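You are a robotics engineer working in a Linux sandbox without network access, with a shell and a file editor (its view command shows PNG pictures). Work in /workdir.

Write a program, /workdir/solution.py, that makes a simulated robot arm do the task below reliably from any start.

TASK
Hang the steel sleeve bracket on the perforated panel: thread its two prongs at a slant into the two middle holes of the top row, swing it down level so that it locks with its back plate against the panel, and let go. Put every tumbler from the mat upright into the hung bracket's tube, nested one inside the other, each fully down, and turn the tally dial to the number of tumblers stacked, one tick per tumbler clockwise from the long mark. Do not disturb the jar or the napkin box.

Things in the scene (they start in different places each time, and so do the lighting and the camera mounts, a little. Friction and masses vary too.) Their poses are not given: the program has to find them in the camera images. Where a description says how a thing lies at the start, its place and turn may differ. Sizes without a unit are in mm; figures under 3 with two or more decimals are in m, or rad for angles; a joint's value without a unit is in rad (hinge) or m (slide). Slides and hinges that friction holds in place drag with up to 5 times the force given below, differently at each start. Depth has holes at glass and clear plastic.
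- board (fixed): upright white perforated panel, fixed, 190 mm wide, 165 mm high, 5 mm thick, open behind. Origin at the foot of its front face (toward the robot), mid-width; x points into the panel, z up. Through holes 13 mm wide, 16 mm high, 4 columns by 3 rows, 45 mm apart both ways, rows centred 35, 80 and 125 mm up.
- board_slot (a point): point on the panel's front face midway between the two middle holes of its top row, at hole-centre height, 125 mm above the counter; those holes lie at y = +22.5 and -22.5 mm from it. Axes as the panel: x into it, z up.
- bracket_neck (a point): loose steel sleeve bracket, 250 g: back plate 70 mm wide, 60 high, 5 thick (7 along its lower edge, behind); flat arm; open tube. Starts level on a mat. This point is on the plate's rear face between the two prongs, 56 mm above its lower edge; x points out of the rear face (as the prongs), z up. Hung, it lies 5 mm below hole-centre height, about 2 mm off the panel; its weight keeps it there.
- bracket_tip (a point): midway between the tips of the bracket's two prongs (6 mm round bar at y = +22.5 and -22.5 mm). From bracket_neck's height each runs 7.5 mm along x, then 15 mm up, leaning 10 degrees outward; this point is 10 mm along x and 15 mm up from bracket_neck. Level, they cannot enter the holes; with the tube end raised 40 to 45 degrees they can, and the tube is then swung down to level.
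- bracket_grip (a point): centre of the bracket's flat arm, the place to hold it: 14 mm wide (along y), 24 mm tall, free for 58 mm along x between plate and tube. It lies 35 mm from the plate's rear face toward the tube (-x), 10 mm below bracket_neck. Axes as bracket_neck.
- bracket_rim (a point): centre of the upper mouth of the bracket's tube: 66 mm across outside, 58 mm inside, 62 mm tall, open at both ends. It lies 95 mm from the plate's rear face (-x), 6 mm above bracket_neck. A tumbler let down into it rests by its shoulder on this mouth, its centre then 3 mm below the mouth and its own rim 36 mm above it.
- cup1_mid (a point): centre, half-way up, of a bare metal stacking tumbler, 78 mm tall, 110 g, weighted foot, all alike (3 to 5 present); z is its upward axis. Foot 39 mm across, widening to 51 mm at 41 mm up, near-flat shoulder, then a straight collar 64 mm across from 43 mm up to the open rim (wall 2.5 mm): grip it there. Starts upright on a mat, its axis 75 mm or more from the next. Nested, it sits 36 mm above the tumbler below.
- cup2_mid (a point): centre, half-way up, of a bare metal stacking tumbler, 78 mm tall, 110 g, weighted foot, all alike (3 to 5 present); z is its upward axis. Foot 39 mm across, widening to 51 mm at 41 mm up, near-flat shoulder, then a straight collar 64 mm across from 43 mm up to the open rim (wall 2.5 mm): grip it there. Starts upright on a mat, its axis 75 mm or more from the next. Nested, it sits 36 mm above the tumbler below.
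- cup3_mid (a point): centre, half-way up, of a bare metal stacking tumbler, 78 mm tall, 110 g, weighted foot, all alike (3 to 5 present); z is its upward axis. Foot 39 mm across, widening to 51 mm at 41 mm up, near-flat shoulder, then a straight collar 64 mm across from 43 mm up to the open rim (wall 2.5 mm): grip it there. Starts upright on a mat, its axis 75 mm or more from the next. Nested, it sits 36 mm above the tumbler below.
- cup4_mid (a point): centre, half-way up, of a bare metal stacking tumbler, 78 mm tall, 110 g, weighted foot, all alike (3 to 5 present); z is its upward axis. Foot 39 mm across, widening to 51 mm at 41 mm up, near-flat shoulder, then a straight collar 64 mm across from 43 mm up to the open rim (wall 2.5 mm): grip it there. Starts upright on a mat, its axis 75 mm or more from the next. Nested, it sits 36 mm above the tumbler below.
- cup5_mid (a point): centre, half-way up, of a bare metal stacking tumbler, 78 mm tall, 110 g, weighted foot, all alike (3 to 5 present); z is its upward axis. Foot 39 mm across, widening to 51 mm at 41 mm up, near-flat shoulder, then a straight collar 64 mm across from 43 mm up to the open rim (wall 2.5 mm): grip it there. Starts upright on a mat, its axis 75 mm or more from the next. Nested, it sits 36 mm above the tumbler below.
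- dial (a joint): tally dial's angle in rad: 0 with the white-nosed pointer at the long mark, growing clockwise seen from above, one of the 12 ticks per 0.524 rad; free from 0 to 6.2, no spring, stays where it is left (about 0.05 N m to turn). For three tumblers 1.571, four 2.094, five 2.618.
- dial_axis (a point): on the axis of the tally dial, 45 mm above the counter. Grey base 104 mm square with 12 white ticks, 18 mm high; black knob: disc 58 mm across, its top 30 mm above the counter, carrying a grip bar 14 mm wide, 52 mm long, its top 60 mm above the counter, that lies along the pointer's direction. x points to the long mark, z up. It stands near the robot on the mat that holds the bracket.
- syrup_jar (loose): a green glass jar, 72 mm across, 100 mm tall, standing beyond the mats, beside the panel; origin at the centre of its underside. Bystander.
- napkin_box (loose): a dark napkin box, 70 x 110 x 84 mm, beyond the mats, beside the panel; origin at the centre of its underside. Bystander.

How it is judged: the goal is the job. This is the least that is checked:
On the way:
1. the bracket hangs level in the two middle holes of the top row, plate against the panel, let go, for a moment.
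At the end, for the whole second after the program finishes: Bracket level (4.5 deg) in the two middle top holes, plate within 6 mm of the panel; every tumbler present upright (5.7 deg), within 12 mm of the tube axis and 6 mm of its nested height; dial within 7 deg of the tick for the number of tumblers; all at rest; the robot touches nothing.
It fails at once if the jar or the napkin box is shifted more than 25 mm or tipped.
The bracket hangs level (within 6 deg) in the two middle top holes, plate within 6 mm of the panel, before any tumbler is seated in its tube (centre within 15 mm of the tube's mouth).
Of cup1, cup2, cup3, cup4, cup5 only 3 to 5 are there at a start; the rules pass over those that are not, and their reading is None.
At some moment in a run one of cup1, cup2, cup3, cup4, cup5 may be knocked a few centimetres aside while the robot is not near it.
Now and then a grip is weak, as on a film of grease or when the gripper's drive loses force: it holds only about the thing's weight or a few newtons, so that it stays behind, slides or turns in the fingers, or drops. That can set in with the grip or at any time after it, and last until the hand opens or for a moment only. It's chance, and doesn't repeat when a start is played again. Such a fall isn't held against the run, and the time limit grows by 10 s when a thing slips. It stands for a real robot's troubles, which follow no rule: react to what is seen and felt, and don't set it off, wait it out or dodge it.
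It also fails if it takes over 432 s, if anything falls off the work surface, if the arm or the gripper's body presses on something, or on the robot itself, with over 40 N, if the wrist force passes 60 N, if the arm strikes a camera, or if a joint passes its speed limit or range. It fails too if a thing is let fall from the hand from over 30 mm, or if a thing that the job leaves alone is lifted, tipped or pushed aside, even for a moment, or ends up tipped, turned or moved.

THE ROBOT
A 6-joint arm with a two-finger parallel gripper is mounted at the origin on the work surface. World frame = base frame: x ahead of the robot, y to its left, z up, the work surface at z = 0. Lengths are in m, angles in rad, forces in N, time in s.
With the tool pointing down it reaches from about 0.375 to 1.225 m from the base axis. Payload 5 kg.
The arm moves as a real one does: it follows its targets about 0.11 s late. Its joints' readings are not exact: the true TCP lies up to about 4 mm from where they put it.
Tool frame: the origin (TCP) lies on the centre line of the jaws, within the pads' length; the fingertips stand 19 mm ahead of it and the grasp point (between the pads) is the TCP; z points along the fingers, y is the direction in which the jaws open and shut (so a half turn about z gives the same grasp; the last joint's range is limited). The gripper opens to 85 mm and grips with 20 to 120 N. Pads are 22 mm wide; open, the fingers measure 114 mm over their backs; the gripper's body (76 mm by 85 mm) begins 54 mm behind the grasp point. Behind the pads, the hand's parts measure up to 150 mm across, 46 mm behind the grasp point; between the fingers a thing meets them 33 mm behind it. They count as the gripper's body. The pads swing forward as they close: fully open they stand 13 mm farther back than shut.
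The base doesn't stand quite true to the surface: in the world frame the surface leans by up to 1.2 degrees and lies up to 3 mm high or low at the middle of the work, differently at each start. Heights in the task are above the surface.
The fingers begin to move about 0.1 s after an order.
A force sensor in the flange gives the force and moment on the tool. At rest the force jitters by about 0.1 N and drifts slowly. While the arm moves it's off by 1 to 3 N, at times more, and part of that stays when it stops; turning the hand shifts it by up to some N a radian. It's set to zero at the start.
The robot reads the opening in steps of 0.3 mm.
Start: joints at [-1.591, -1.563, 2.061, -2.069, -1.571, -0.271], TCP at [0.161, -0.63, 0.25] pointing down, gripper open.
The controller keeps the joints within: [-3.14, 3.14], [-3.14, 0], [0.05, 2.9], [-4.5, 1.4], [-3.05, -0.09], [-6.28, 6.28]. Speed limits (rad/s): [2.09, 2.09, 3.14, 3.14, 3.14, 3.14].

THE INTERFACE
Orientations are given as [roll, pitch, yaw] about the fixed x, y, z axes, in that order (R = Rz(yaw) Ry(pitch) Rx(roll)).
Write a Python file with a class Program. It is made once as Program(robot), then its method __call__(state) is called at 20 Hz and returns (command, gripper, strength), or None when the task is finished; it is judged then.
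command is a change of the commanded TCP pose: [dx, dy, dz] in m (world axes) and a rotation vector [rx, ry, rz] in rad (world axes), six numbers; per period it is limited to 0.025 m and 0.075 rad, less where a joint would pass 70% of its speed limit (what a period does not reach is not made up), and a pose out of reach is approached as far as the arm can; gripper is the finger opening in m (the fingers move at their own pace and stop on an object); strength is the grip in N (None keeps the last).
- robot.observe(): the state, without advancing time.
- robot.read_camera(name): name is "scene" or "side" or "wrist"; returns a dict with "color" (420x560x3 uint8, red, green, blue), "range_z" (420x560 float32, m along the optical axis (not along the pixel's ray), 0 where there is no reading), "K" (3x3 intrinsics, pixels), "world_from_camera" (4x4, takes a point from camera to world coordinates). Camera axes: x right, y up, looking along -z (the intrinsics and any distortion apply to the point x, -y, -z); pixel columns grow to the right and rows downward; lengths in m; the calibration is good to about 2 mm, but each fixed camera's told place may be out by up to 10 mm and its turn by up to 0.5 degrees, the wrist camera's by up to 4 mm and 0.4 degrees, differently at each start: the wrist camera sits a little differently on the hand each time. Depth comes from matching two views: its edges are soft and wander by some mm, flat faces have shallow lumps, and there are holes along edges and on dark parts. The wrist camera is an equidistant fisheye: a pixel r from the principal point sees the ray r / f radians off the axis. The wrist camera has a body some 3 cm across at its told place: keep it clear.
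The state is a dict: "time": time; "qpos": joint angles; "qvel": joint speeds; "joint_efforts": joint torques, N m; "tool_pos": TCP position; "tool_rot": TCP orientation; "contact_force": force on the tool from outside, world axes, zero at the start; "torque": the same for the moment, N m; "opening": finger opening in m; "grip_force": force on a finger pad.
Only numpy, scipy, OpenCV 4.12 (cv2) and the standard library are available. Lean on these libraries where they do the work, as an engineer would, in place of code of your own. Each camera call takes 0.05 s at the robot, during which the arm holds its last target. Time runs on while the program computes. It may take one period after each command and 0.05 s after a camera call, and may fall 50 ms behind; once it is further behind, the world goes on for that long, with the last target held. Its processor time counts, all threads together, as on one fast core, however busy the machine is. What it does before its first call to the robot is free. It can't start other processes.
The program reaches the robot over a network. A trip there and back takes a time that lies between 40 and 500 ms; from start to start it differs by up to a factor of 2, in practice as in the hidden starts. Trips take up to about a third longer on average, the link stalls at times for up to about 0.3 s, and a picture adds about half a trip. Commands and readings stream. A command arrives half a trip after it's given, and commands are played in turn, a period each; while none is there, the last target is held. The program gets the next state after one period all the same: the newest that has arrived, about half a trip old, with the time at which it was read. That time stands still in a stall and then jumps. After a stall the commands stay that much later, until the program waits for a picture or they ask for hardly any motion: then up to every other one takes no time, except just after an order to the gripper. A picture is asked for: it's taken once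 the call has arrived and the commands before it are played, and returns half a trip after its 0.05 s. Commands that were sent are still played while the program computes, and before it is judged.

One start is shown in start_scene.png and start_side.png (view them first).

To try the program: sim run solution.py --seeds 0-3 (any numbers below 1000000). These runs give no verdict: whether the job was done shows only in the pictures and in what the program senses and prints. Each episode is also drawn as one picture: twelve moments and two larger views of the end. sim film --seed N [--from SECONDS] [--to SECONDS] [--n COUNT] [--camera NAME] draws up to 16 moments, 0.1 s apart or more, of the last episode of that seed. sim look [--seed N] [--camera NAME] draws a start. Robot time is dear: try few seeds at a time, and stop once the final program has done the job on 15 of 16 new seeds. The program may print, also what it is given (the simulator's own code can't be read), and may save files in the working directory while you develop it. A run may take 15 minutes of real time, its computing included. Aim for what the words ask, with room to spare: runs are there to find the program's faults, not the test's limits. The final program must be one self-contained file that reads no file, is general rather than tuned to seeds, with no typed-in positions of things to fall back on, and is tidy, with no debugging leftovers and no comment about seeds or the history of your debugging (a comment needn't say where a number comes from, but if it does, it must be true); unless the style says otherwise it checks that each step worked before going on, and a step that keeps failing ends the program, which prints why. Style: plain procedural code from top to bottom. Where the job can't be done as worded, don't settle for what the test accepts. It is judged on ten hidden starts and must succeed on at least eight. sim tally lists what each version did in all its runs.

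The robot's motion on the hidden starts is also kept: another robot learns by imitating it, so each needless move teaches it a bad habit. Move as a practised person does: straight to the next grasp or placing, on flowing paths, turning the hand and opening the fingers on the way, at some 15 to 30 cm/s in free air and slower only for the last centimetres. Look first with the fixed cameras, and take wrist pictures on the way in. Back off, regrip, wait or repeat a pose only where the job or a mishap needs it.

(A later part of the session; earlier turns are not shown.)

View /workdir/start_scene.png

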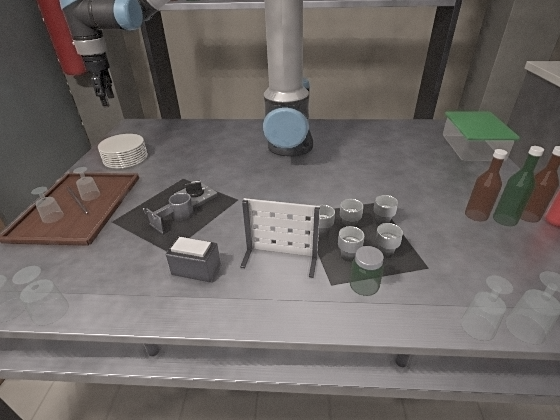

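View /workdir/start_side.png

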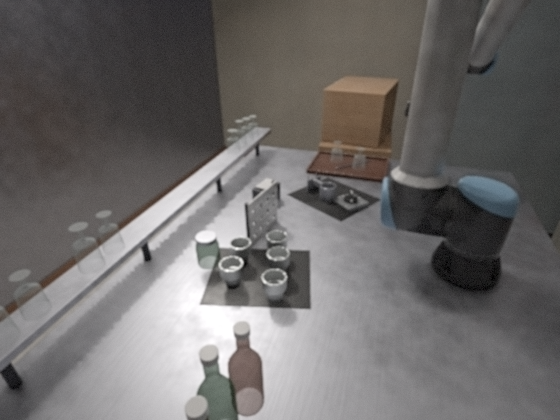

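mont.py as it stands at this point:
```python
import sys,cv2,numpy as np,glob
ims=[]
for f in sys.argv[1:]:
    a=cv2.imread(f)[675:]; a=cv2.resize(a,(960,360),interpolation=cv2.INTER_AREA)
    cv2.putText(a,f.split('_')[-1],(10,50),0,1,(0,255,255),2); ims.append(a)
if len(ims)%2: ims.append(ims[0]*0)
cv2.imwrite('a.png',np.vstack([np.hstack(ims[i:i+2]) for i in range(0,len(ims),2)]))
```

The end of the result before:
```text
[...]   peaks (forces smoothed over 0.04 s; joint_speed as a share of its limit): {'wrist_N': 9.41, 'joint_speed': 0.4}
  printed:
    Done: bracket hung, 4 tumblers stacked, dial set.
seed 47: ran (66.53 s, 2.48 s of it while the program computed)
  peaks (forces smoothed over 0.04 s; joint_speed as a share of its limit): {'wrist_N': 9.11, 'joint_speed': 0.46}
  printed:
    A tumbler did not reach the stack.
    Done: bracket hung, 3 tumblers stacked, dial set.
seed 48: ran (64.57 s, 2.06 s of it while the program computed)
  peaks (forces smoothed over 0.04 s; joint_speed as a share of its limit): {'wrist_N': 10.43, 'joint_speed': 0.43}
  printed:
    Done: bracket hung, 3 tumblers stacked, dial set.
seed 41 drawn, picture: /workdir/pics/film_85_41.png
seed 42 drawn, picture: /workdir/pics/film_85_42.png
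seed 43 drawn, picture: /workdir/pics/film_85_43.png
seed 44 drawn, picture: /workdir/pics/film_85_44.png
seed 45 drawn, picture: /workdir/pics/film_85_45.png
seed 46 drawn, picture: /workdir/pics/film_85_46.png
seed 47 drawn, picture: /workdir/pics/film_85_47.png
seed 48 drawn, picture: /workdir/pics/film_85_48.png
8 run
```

```bash
cd /workdir; python3 mont.py pics/film_85_4{1..8}.png; cp a.png m1.png; sim run solution.py --seeds 49-56 | tee log4; sim tally | tail -1
```

View /workdir/m1.png

```text
seed 49: ran (70.57 s, 2.73 s of it while the program computed)
  peaks (forces smoothed over 0.04 s; joint_speed as a share of its limit): {'wrist_N': 13.63, 'joint_speed': 0.43}
  printed:
    The bracket did not get onto the panel.
    Done: bracket hung, 3 tumblers stacked, dial set.
seed 50: ran (74.39 s, 2.66 s of it while the program computed)
  peaks (forces smoothed over 0.04 s; joint_speed as a share of its limit): {'wrist_N': 9.39, 'joint_speed': 0.43}
  printed:
    Done: bracket hung, 4 tumblers stacked, dial set.
seed 51: ran (75.48 s, 2.83 s of it while the program computed)
  peaks (forces smoothed over 0.04 s; joint_speed as a share of its limit): {'wrist_N': 11.67, 'joint_speed': 0.47}
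  printed:
    A tumbler did not reach the stack.
    Done: bracket hung, 4 tumblers stacked, dial set.
seed 52: ran (61.73 s, 2.14 s of it while the program computed)
  peaks (forces smoothed over 0.04 s; joint_speed as a share of its limit): {'wrist_N': 8.82, 'joint_speed': 0.45}
  printed:
    Done: bracket hung, 3 tumblers stacked, dial set.
seed 53: ran (84.75 s, 3.17 s of it while the program computed)
  peaks (forces smoothed over 0.04 s; joint_speed as a share of its limit): {'wrist_N': 9.24, 'joint_speed': 0.39}
  printed:
    Done: bracket hung, 5 tumblers stacked, dial set.
seed 54: ran (87.83 s, 3.03 s of it while the program computed)
  peaks (forces smoothed over 0.04 s; joint_speed as a share of its limit): {'wrist_N': 15.1, 'joint_speed': 0.42}
  printed:
    Done: bracket hung, 5 tumblers stacked, dial set.
seed 55: ran (80.4 s, 2.63 s of it while the program computed)
  peaks (forces smoothed over 0.04 s; joint_speed as a share of its limit): {'wrist_N': 14.31, 'joint_speed': 0.46}
  printed:
    Done: bracket hung, 4 tumblers stacked, dial set.
seed 56: ran (68.77 s, 2.52 s of it while the program computed)
  peaks (forces smoothed over 0.04 s; joint_speed as a share of its limit): {'wrist_N': 17.8, 'joint_speed': 0.48}
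  printed:
    Done: bracket hung, 4 tumblers stacked, dial set.
seed 49 drawn, picture: /workdir/pics/film_93_49.png
seed 50 drawn, picture: /workdir/pics/film_93_50.png
seed 51 drawn, picture: /workdir/pics/film_93_51.png
seed 52 drawn, picture: /workdir/pics/film_93_52.png
seed 53 drawn, picture: /workdir/pics/film_93_53.png
seed 54 drawn, picture: /workdir/pics/film_93_54.png
seed 55 drawn, picture: /workdir/pics/film_93_55.png
seed 56 drawn, picture: /workdir/pics/film_93_56.png
8 run
version 20, solution.py as it stands: 16 runs, on seeds 41-56; peak wrist force 18 N, highest fall 4 mm, largest shift of a thing to be left alone 0 mm
```

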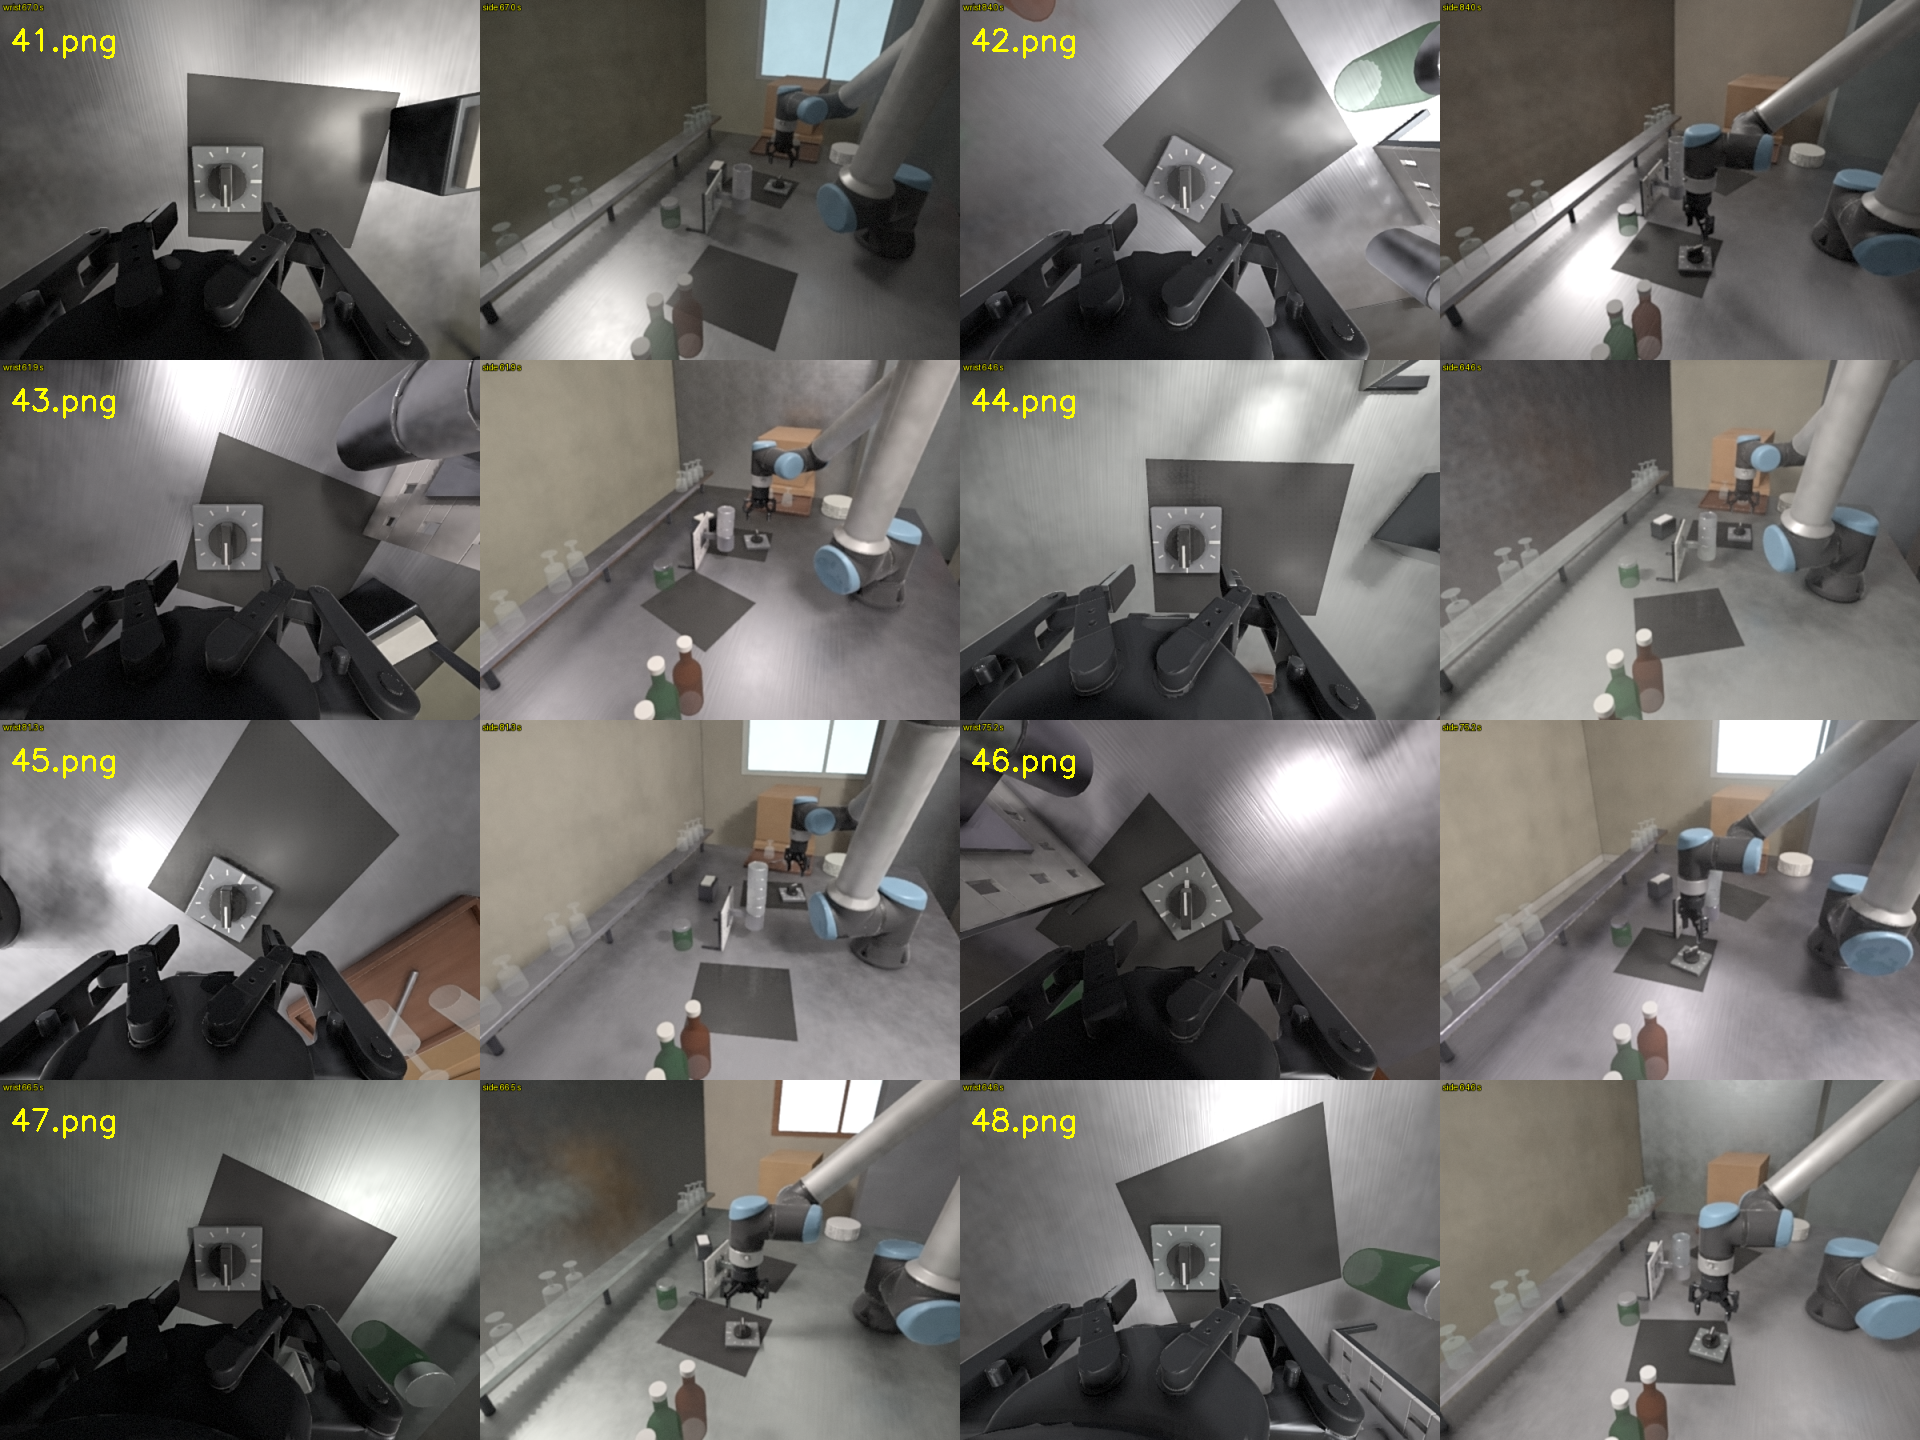

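```bash
cd /workdir; python3 mont.py pics/film_93_{49..56}.png; cp a.png m2.png; python3 - <<'E'
import cv2,numpy as np
T=[]
for s in range(41,57):
    a=cv2.imread(f'pics/film_{85 if s<49 else 93}_{s}.png')
    t=np.vstack([a[70:170,50:270],a[450+70:450+170,950:1170]]);t=cv2.resize(t,None,fx=2.1,fy=2.1,interpolation=cv2.INTER_CUBIC)
    t=(255*(t/255.)**0.75).astype('uint8')
    cv2.putText(t,str(s),(5,25),0,.9,(0,255,255),2);T.append(t)
cv2.imwrite('m3.png',np.vstack([np.hstack(T[i:i+4]) for i in range(0,16,4)]))
E
grep -nE "seed|debug|TODO|open\(" solution.py; python3 -m pyflakes solution.py 2>&1 | head
```

View /workdir/m2.png

View /workdir/m3.png

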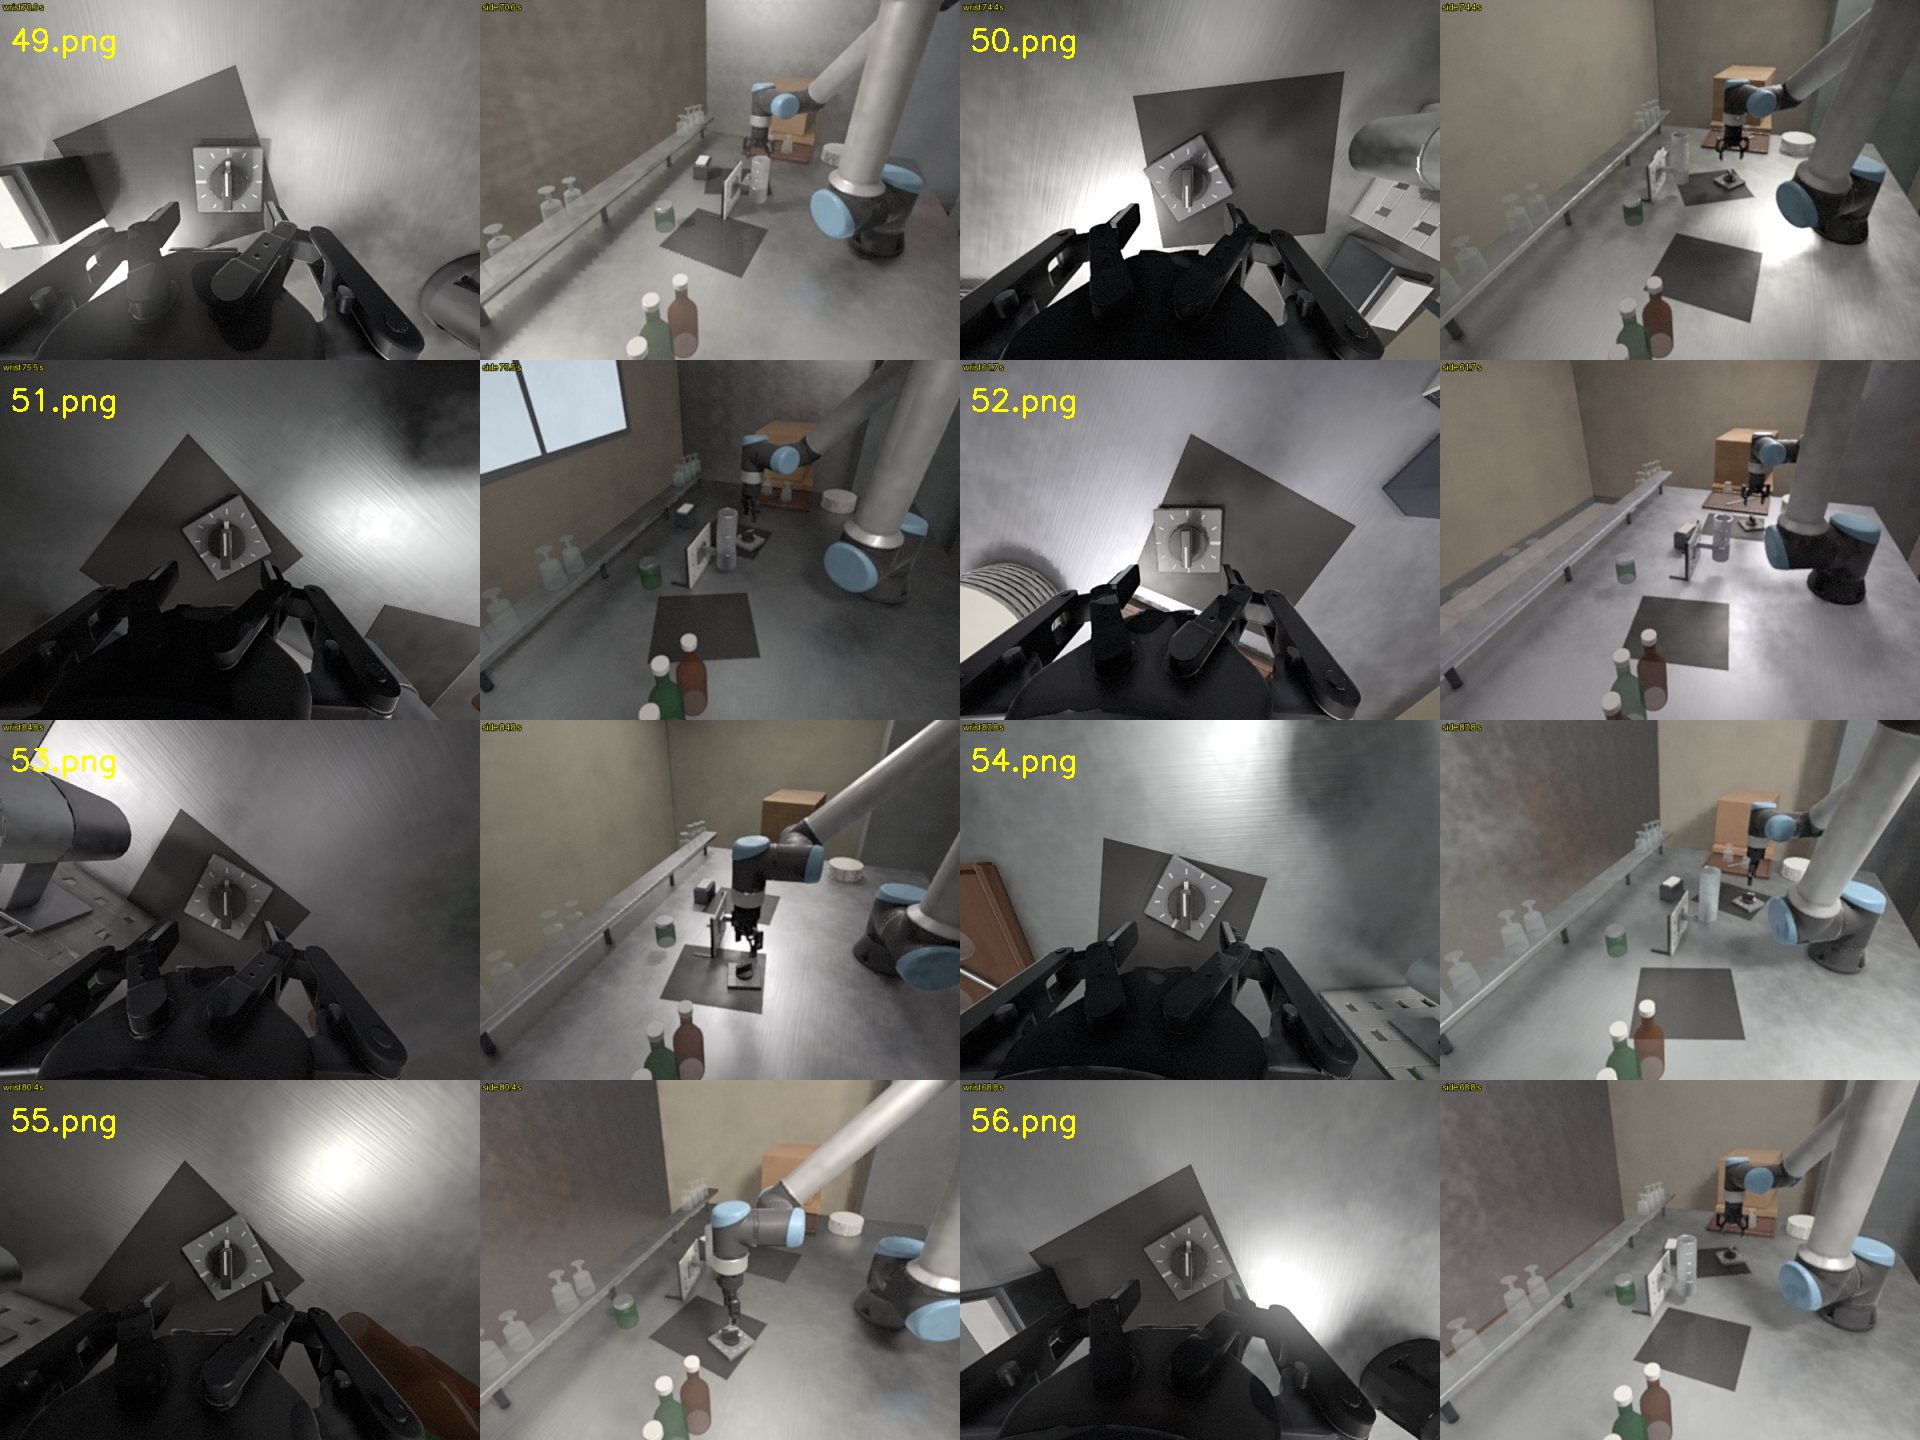

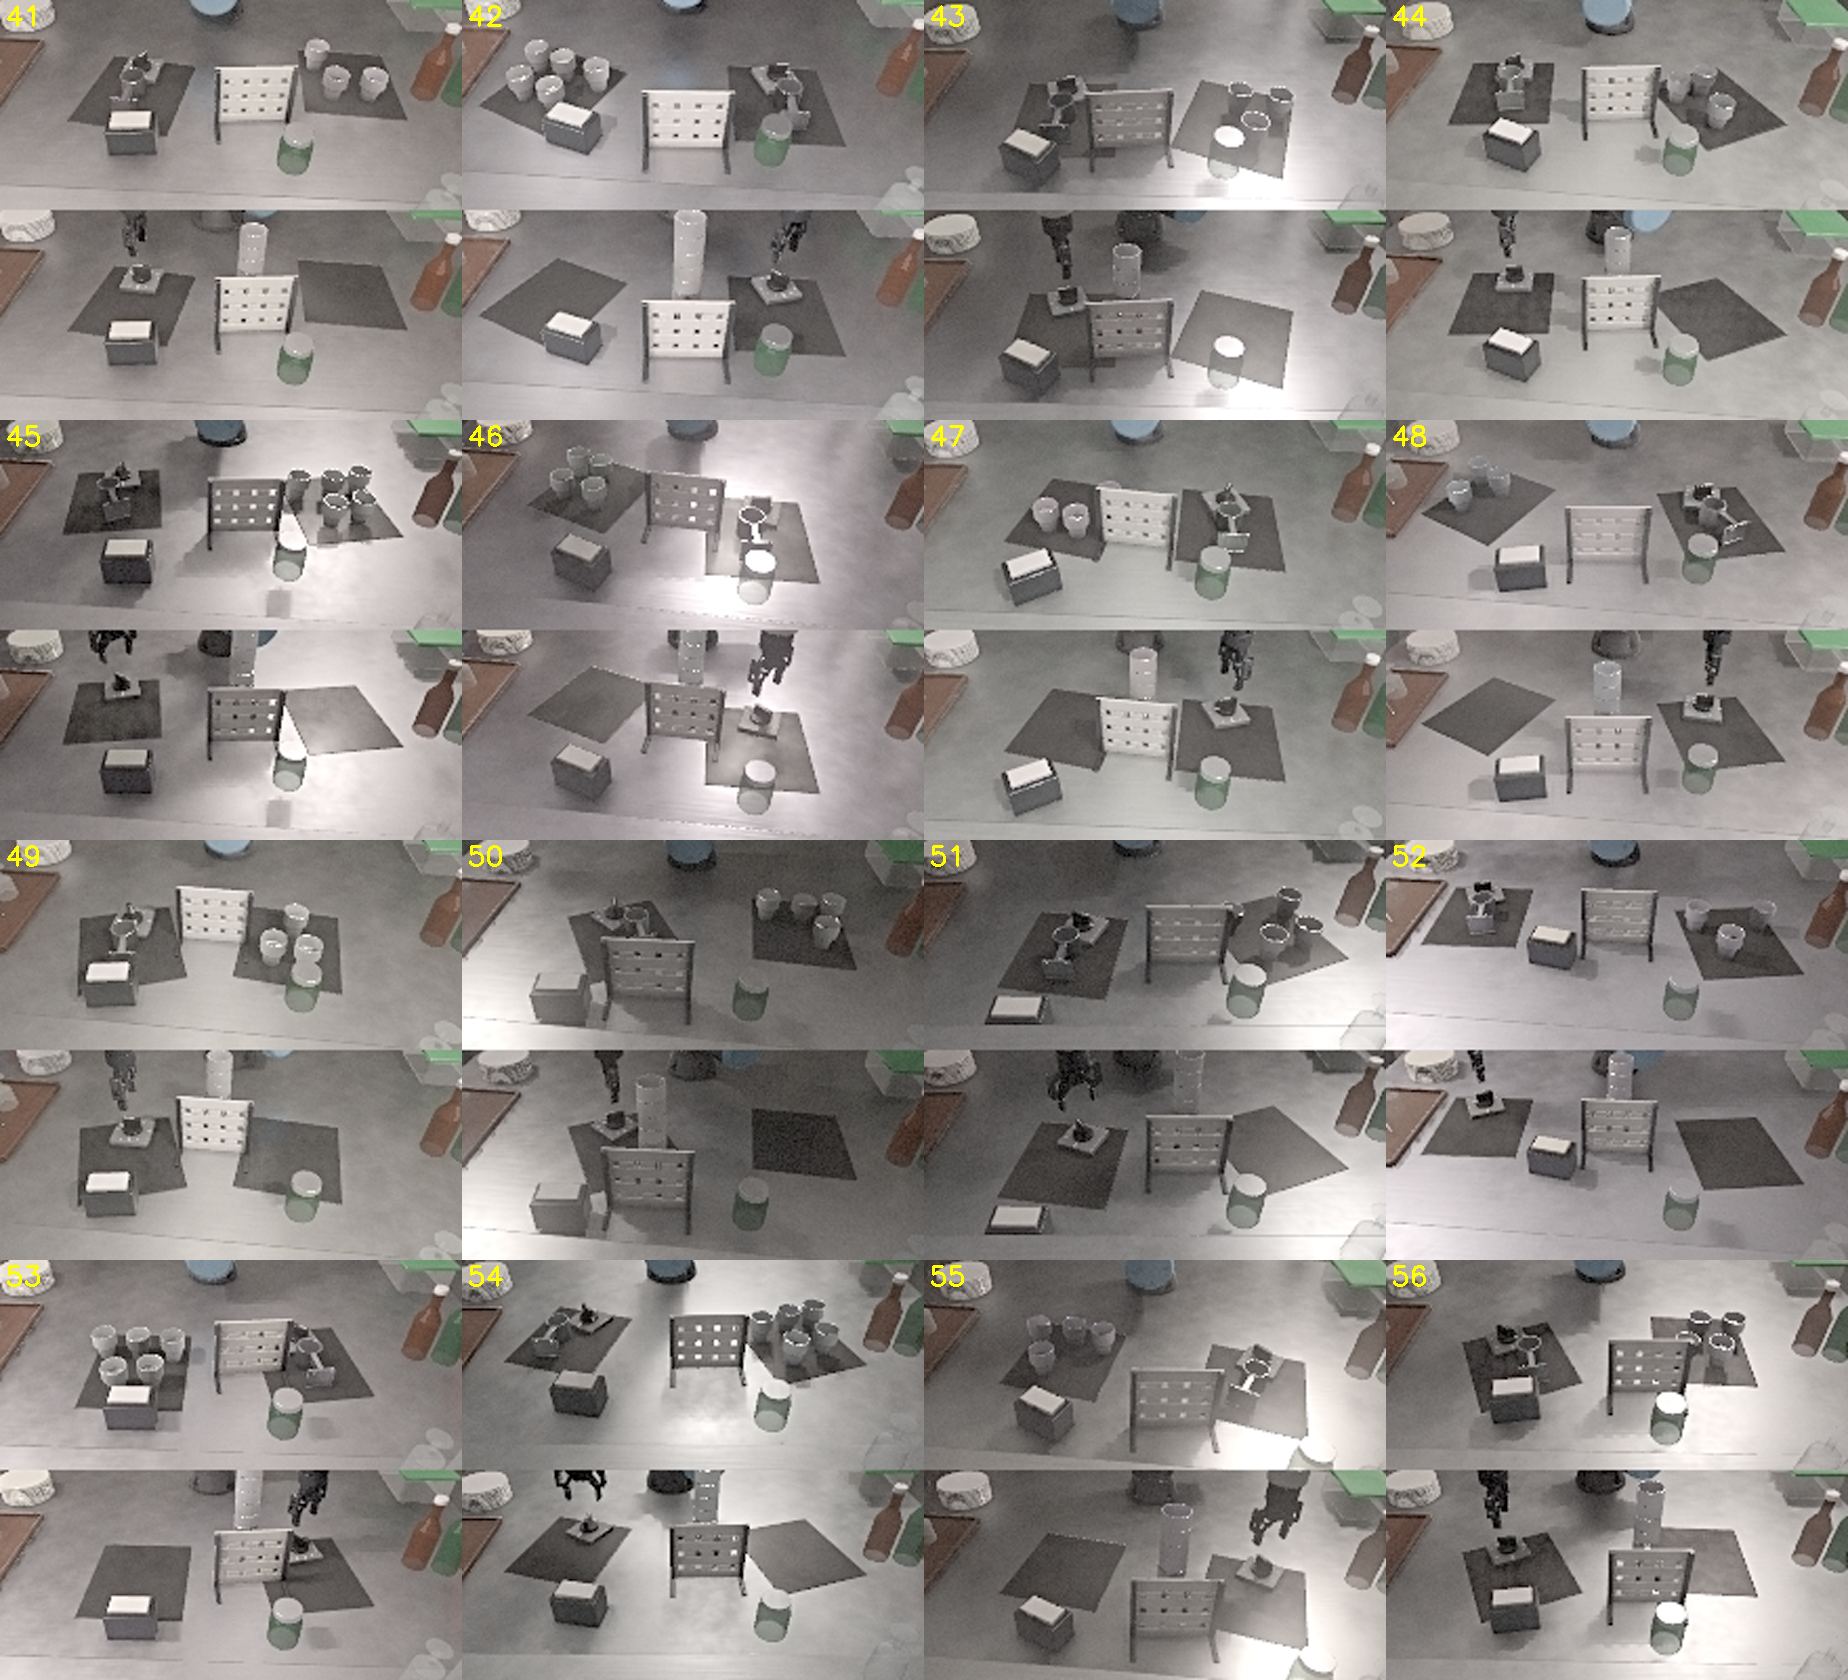

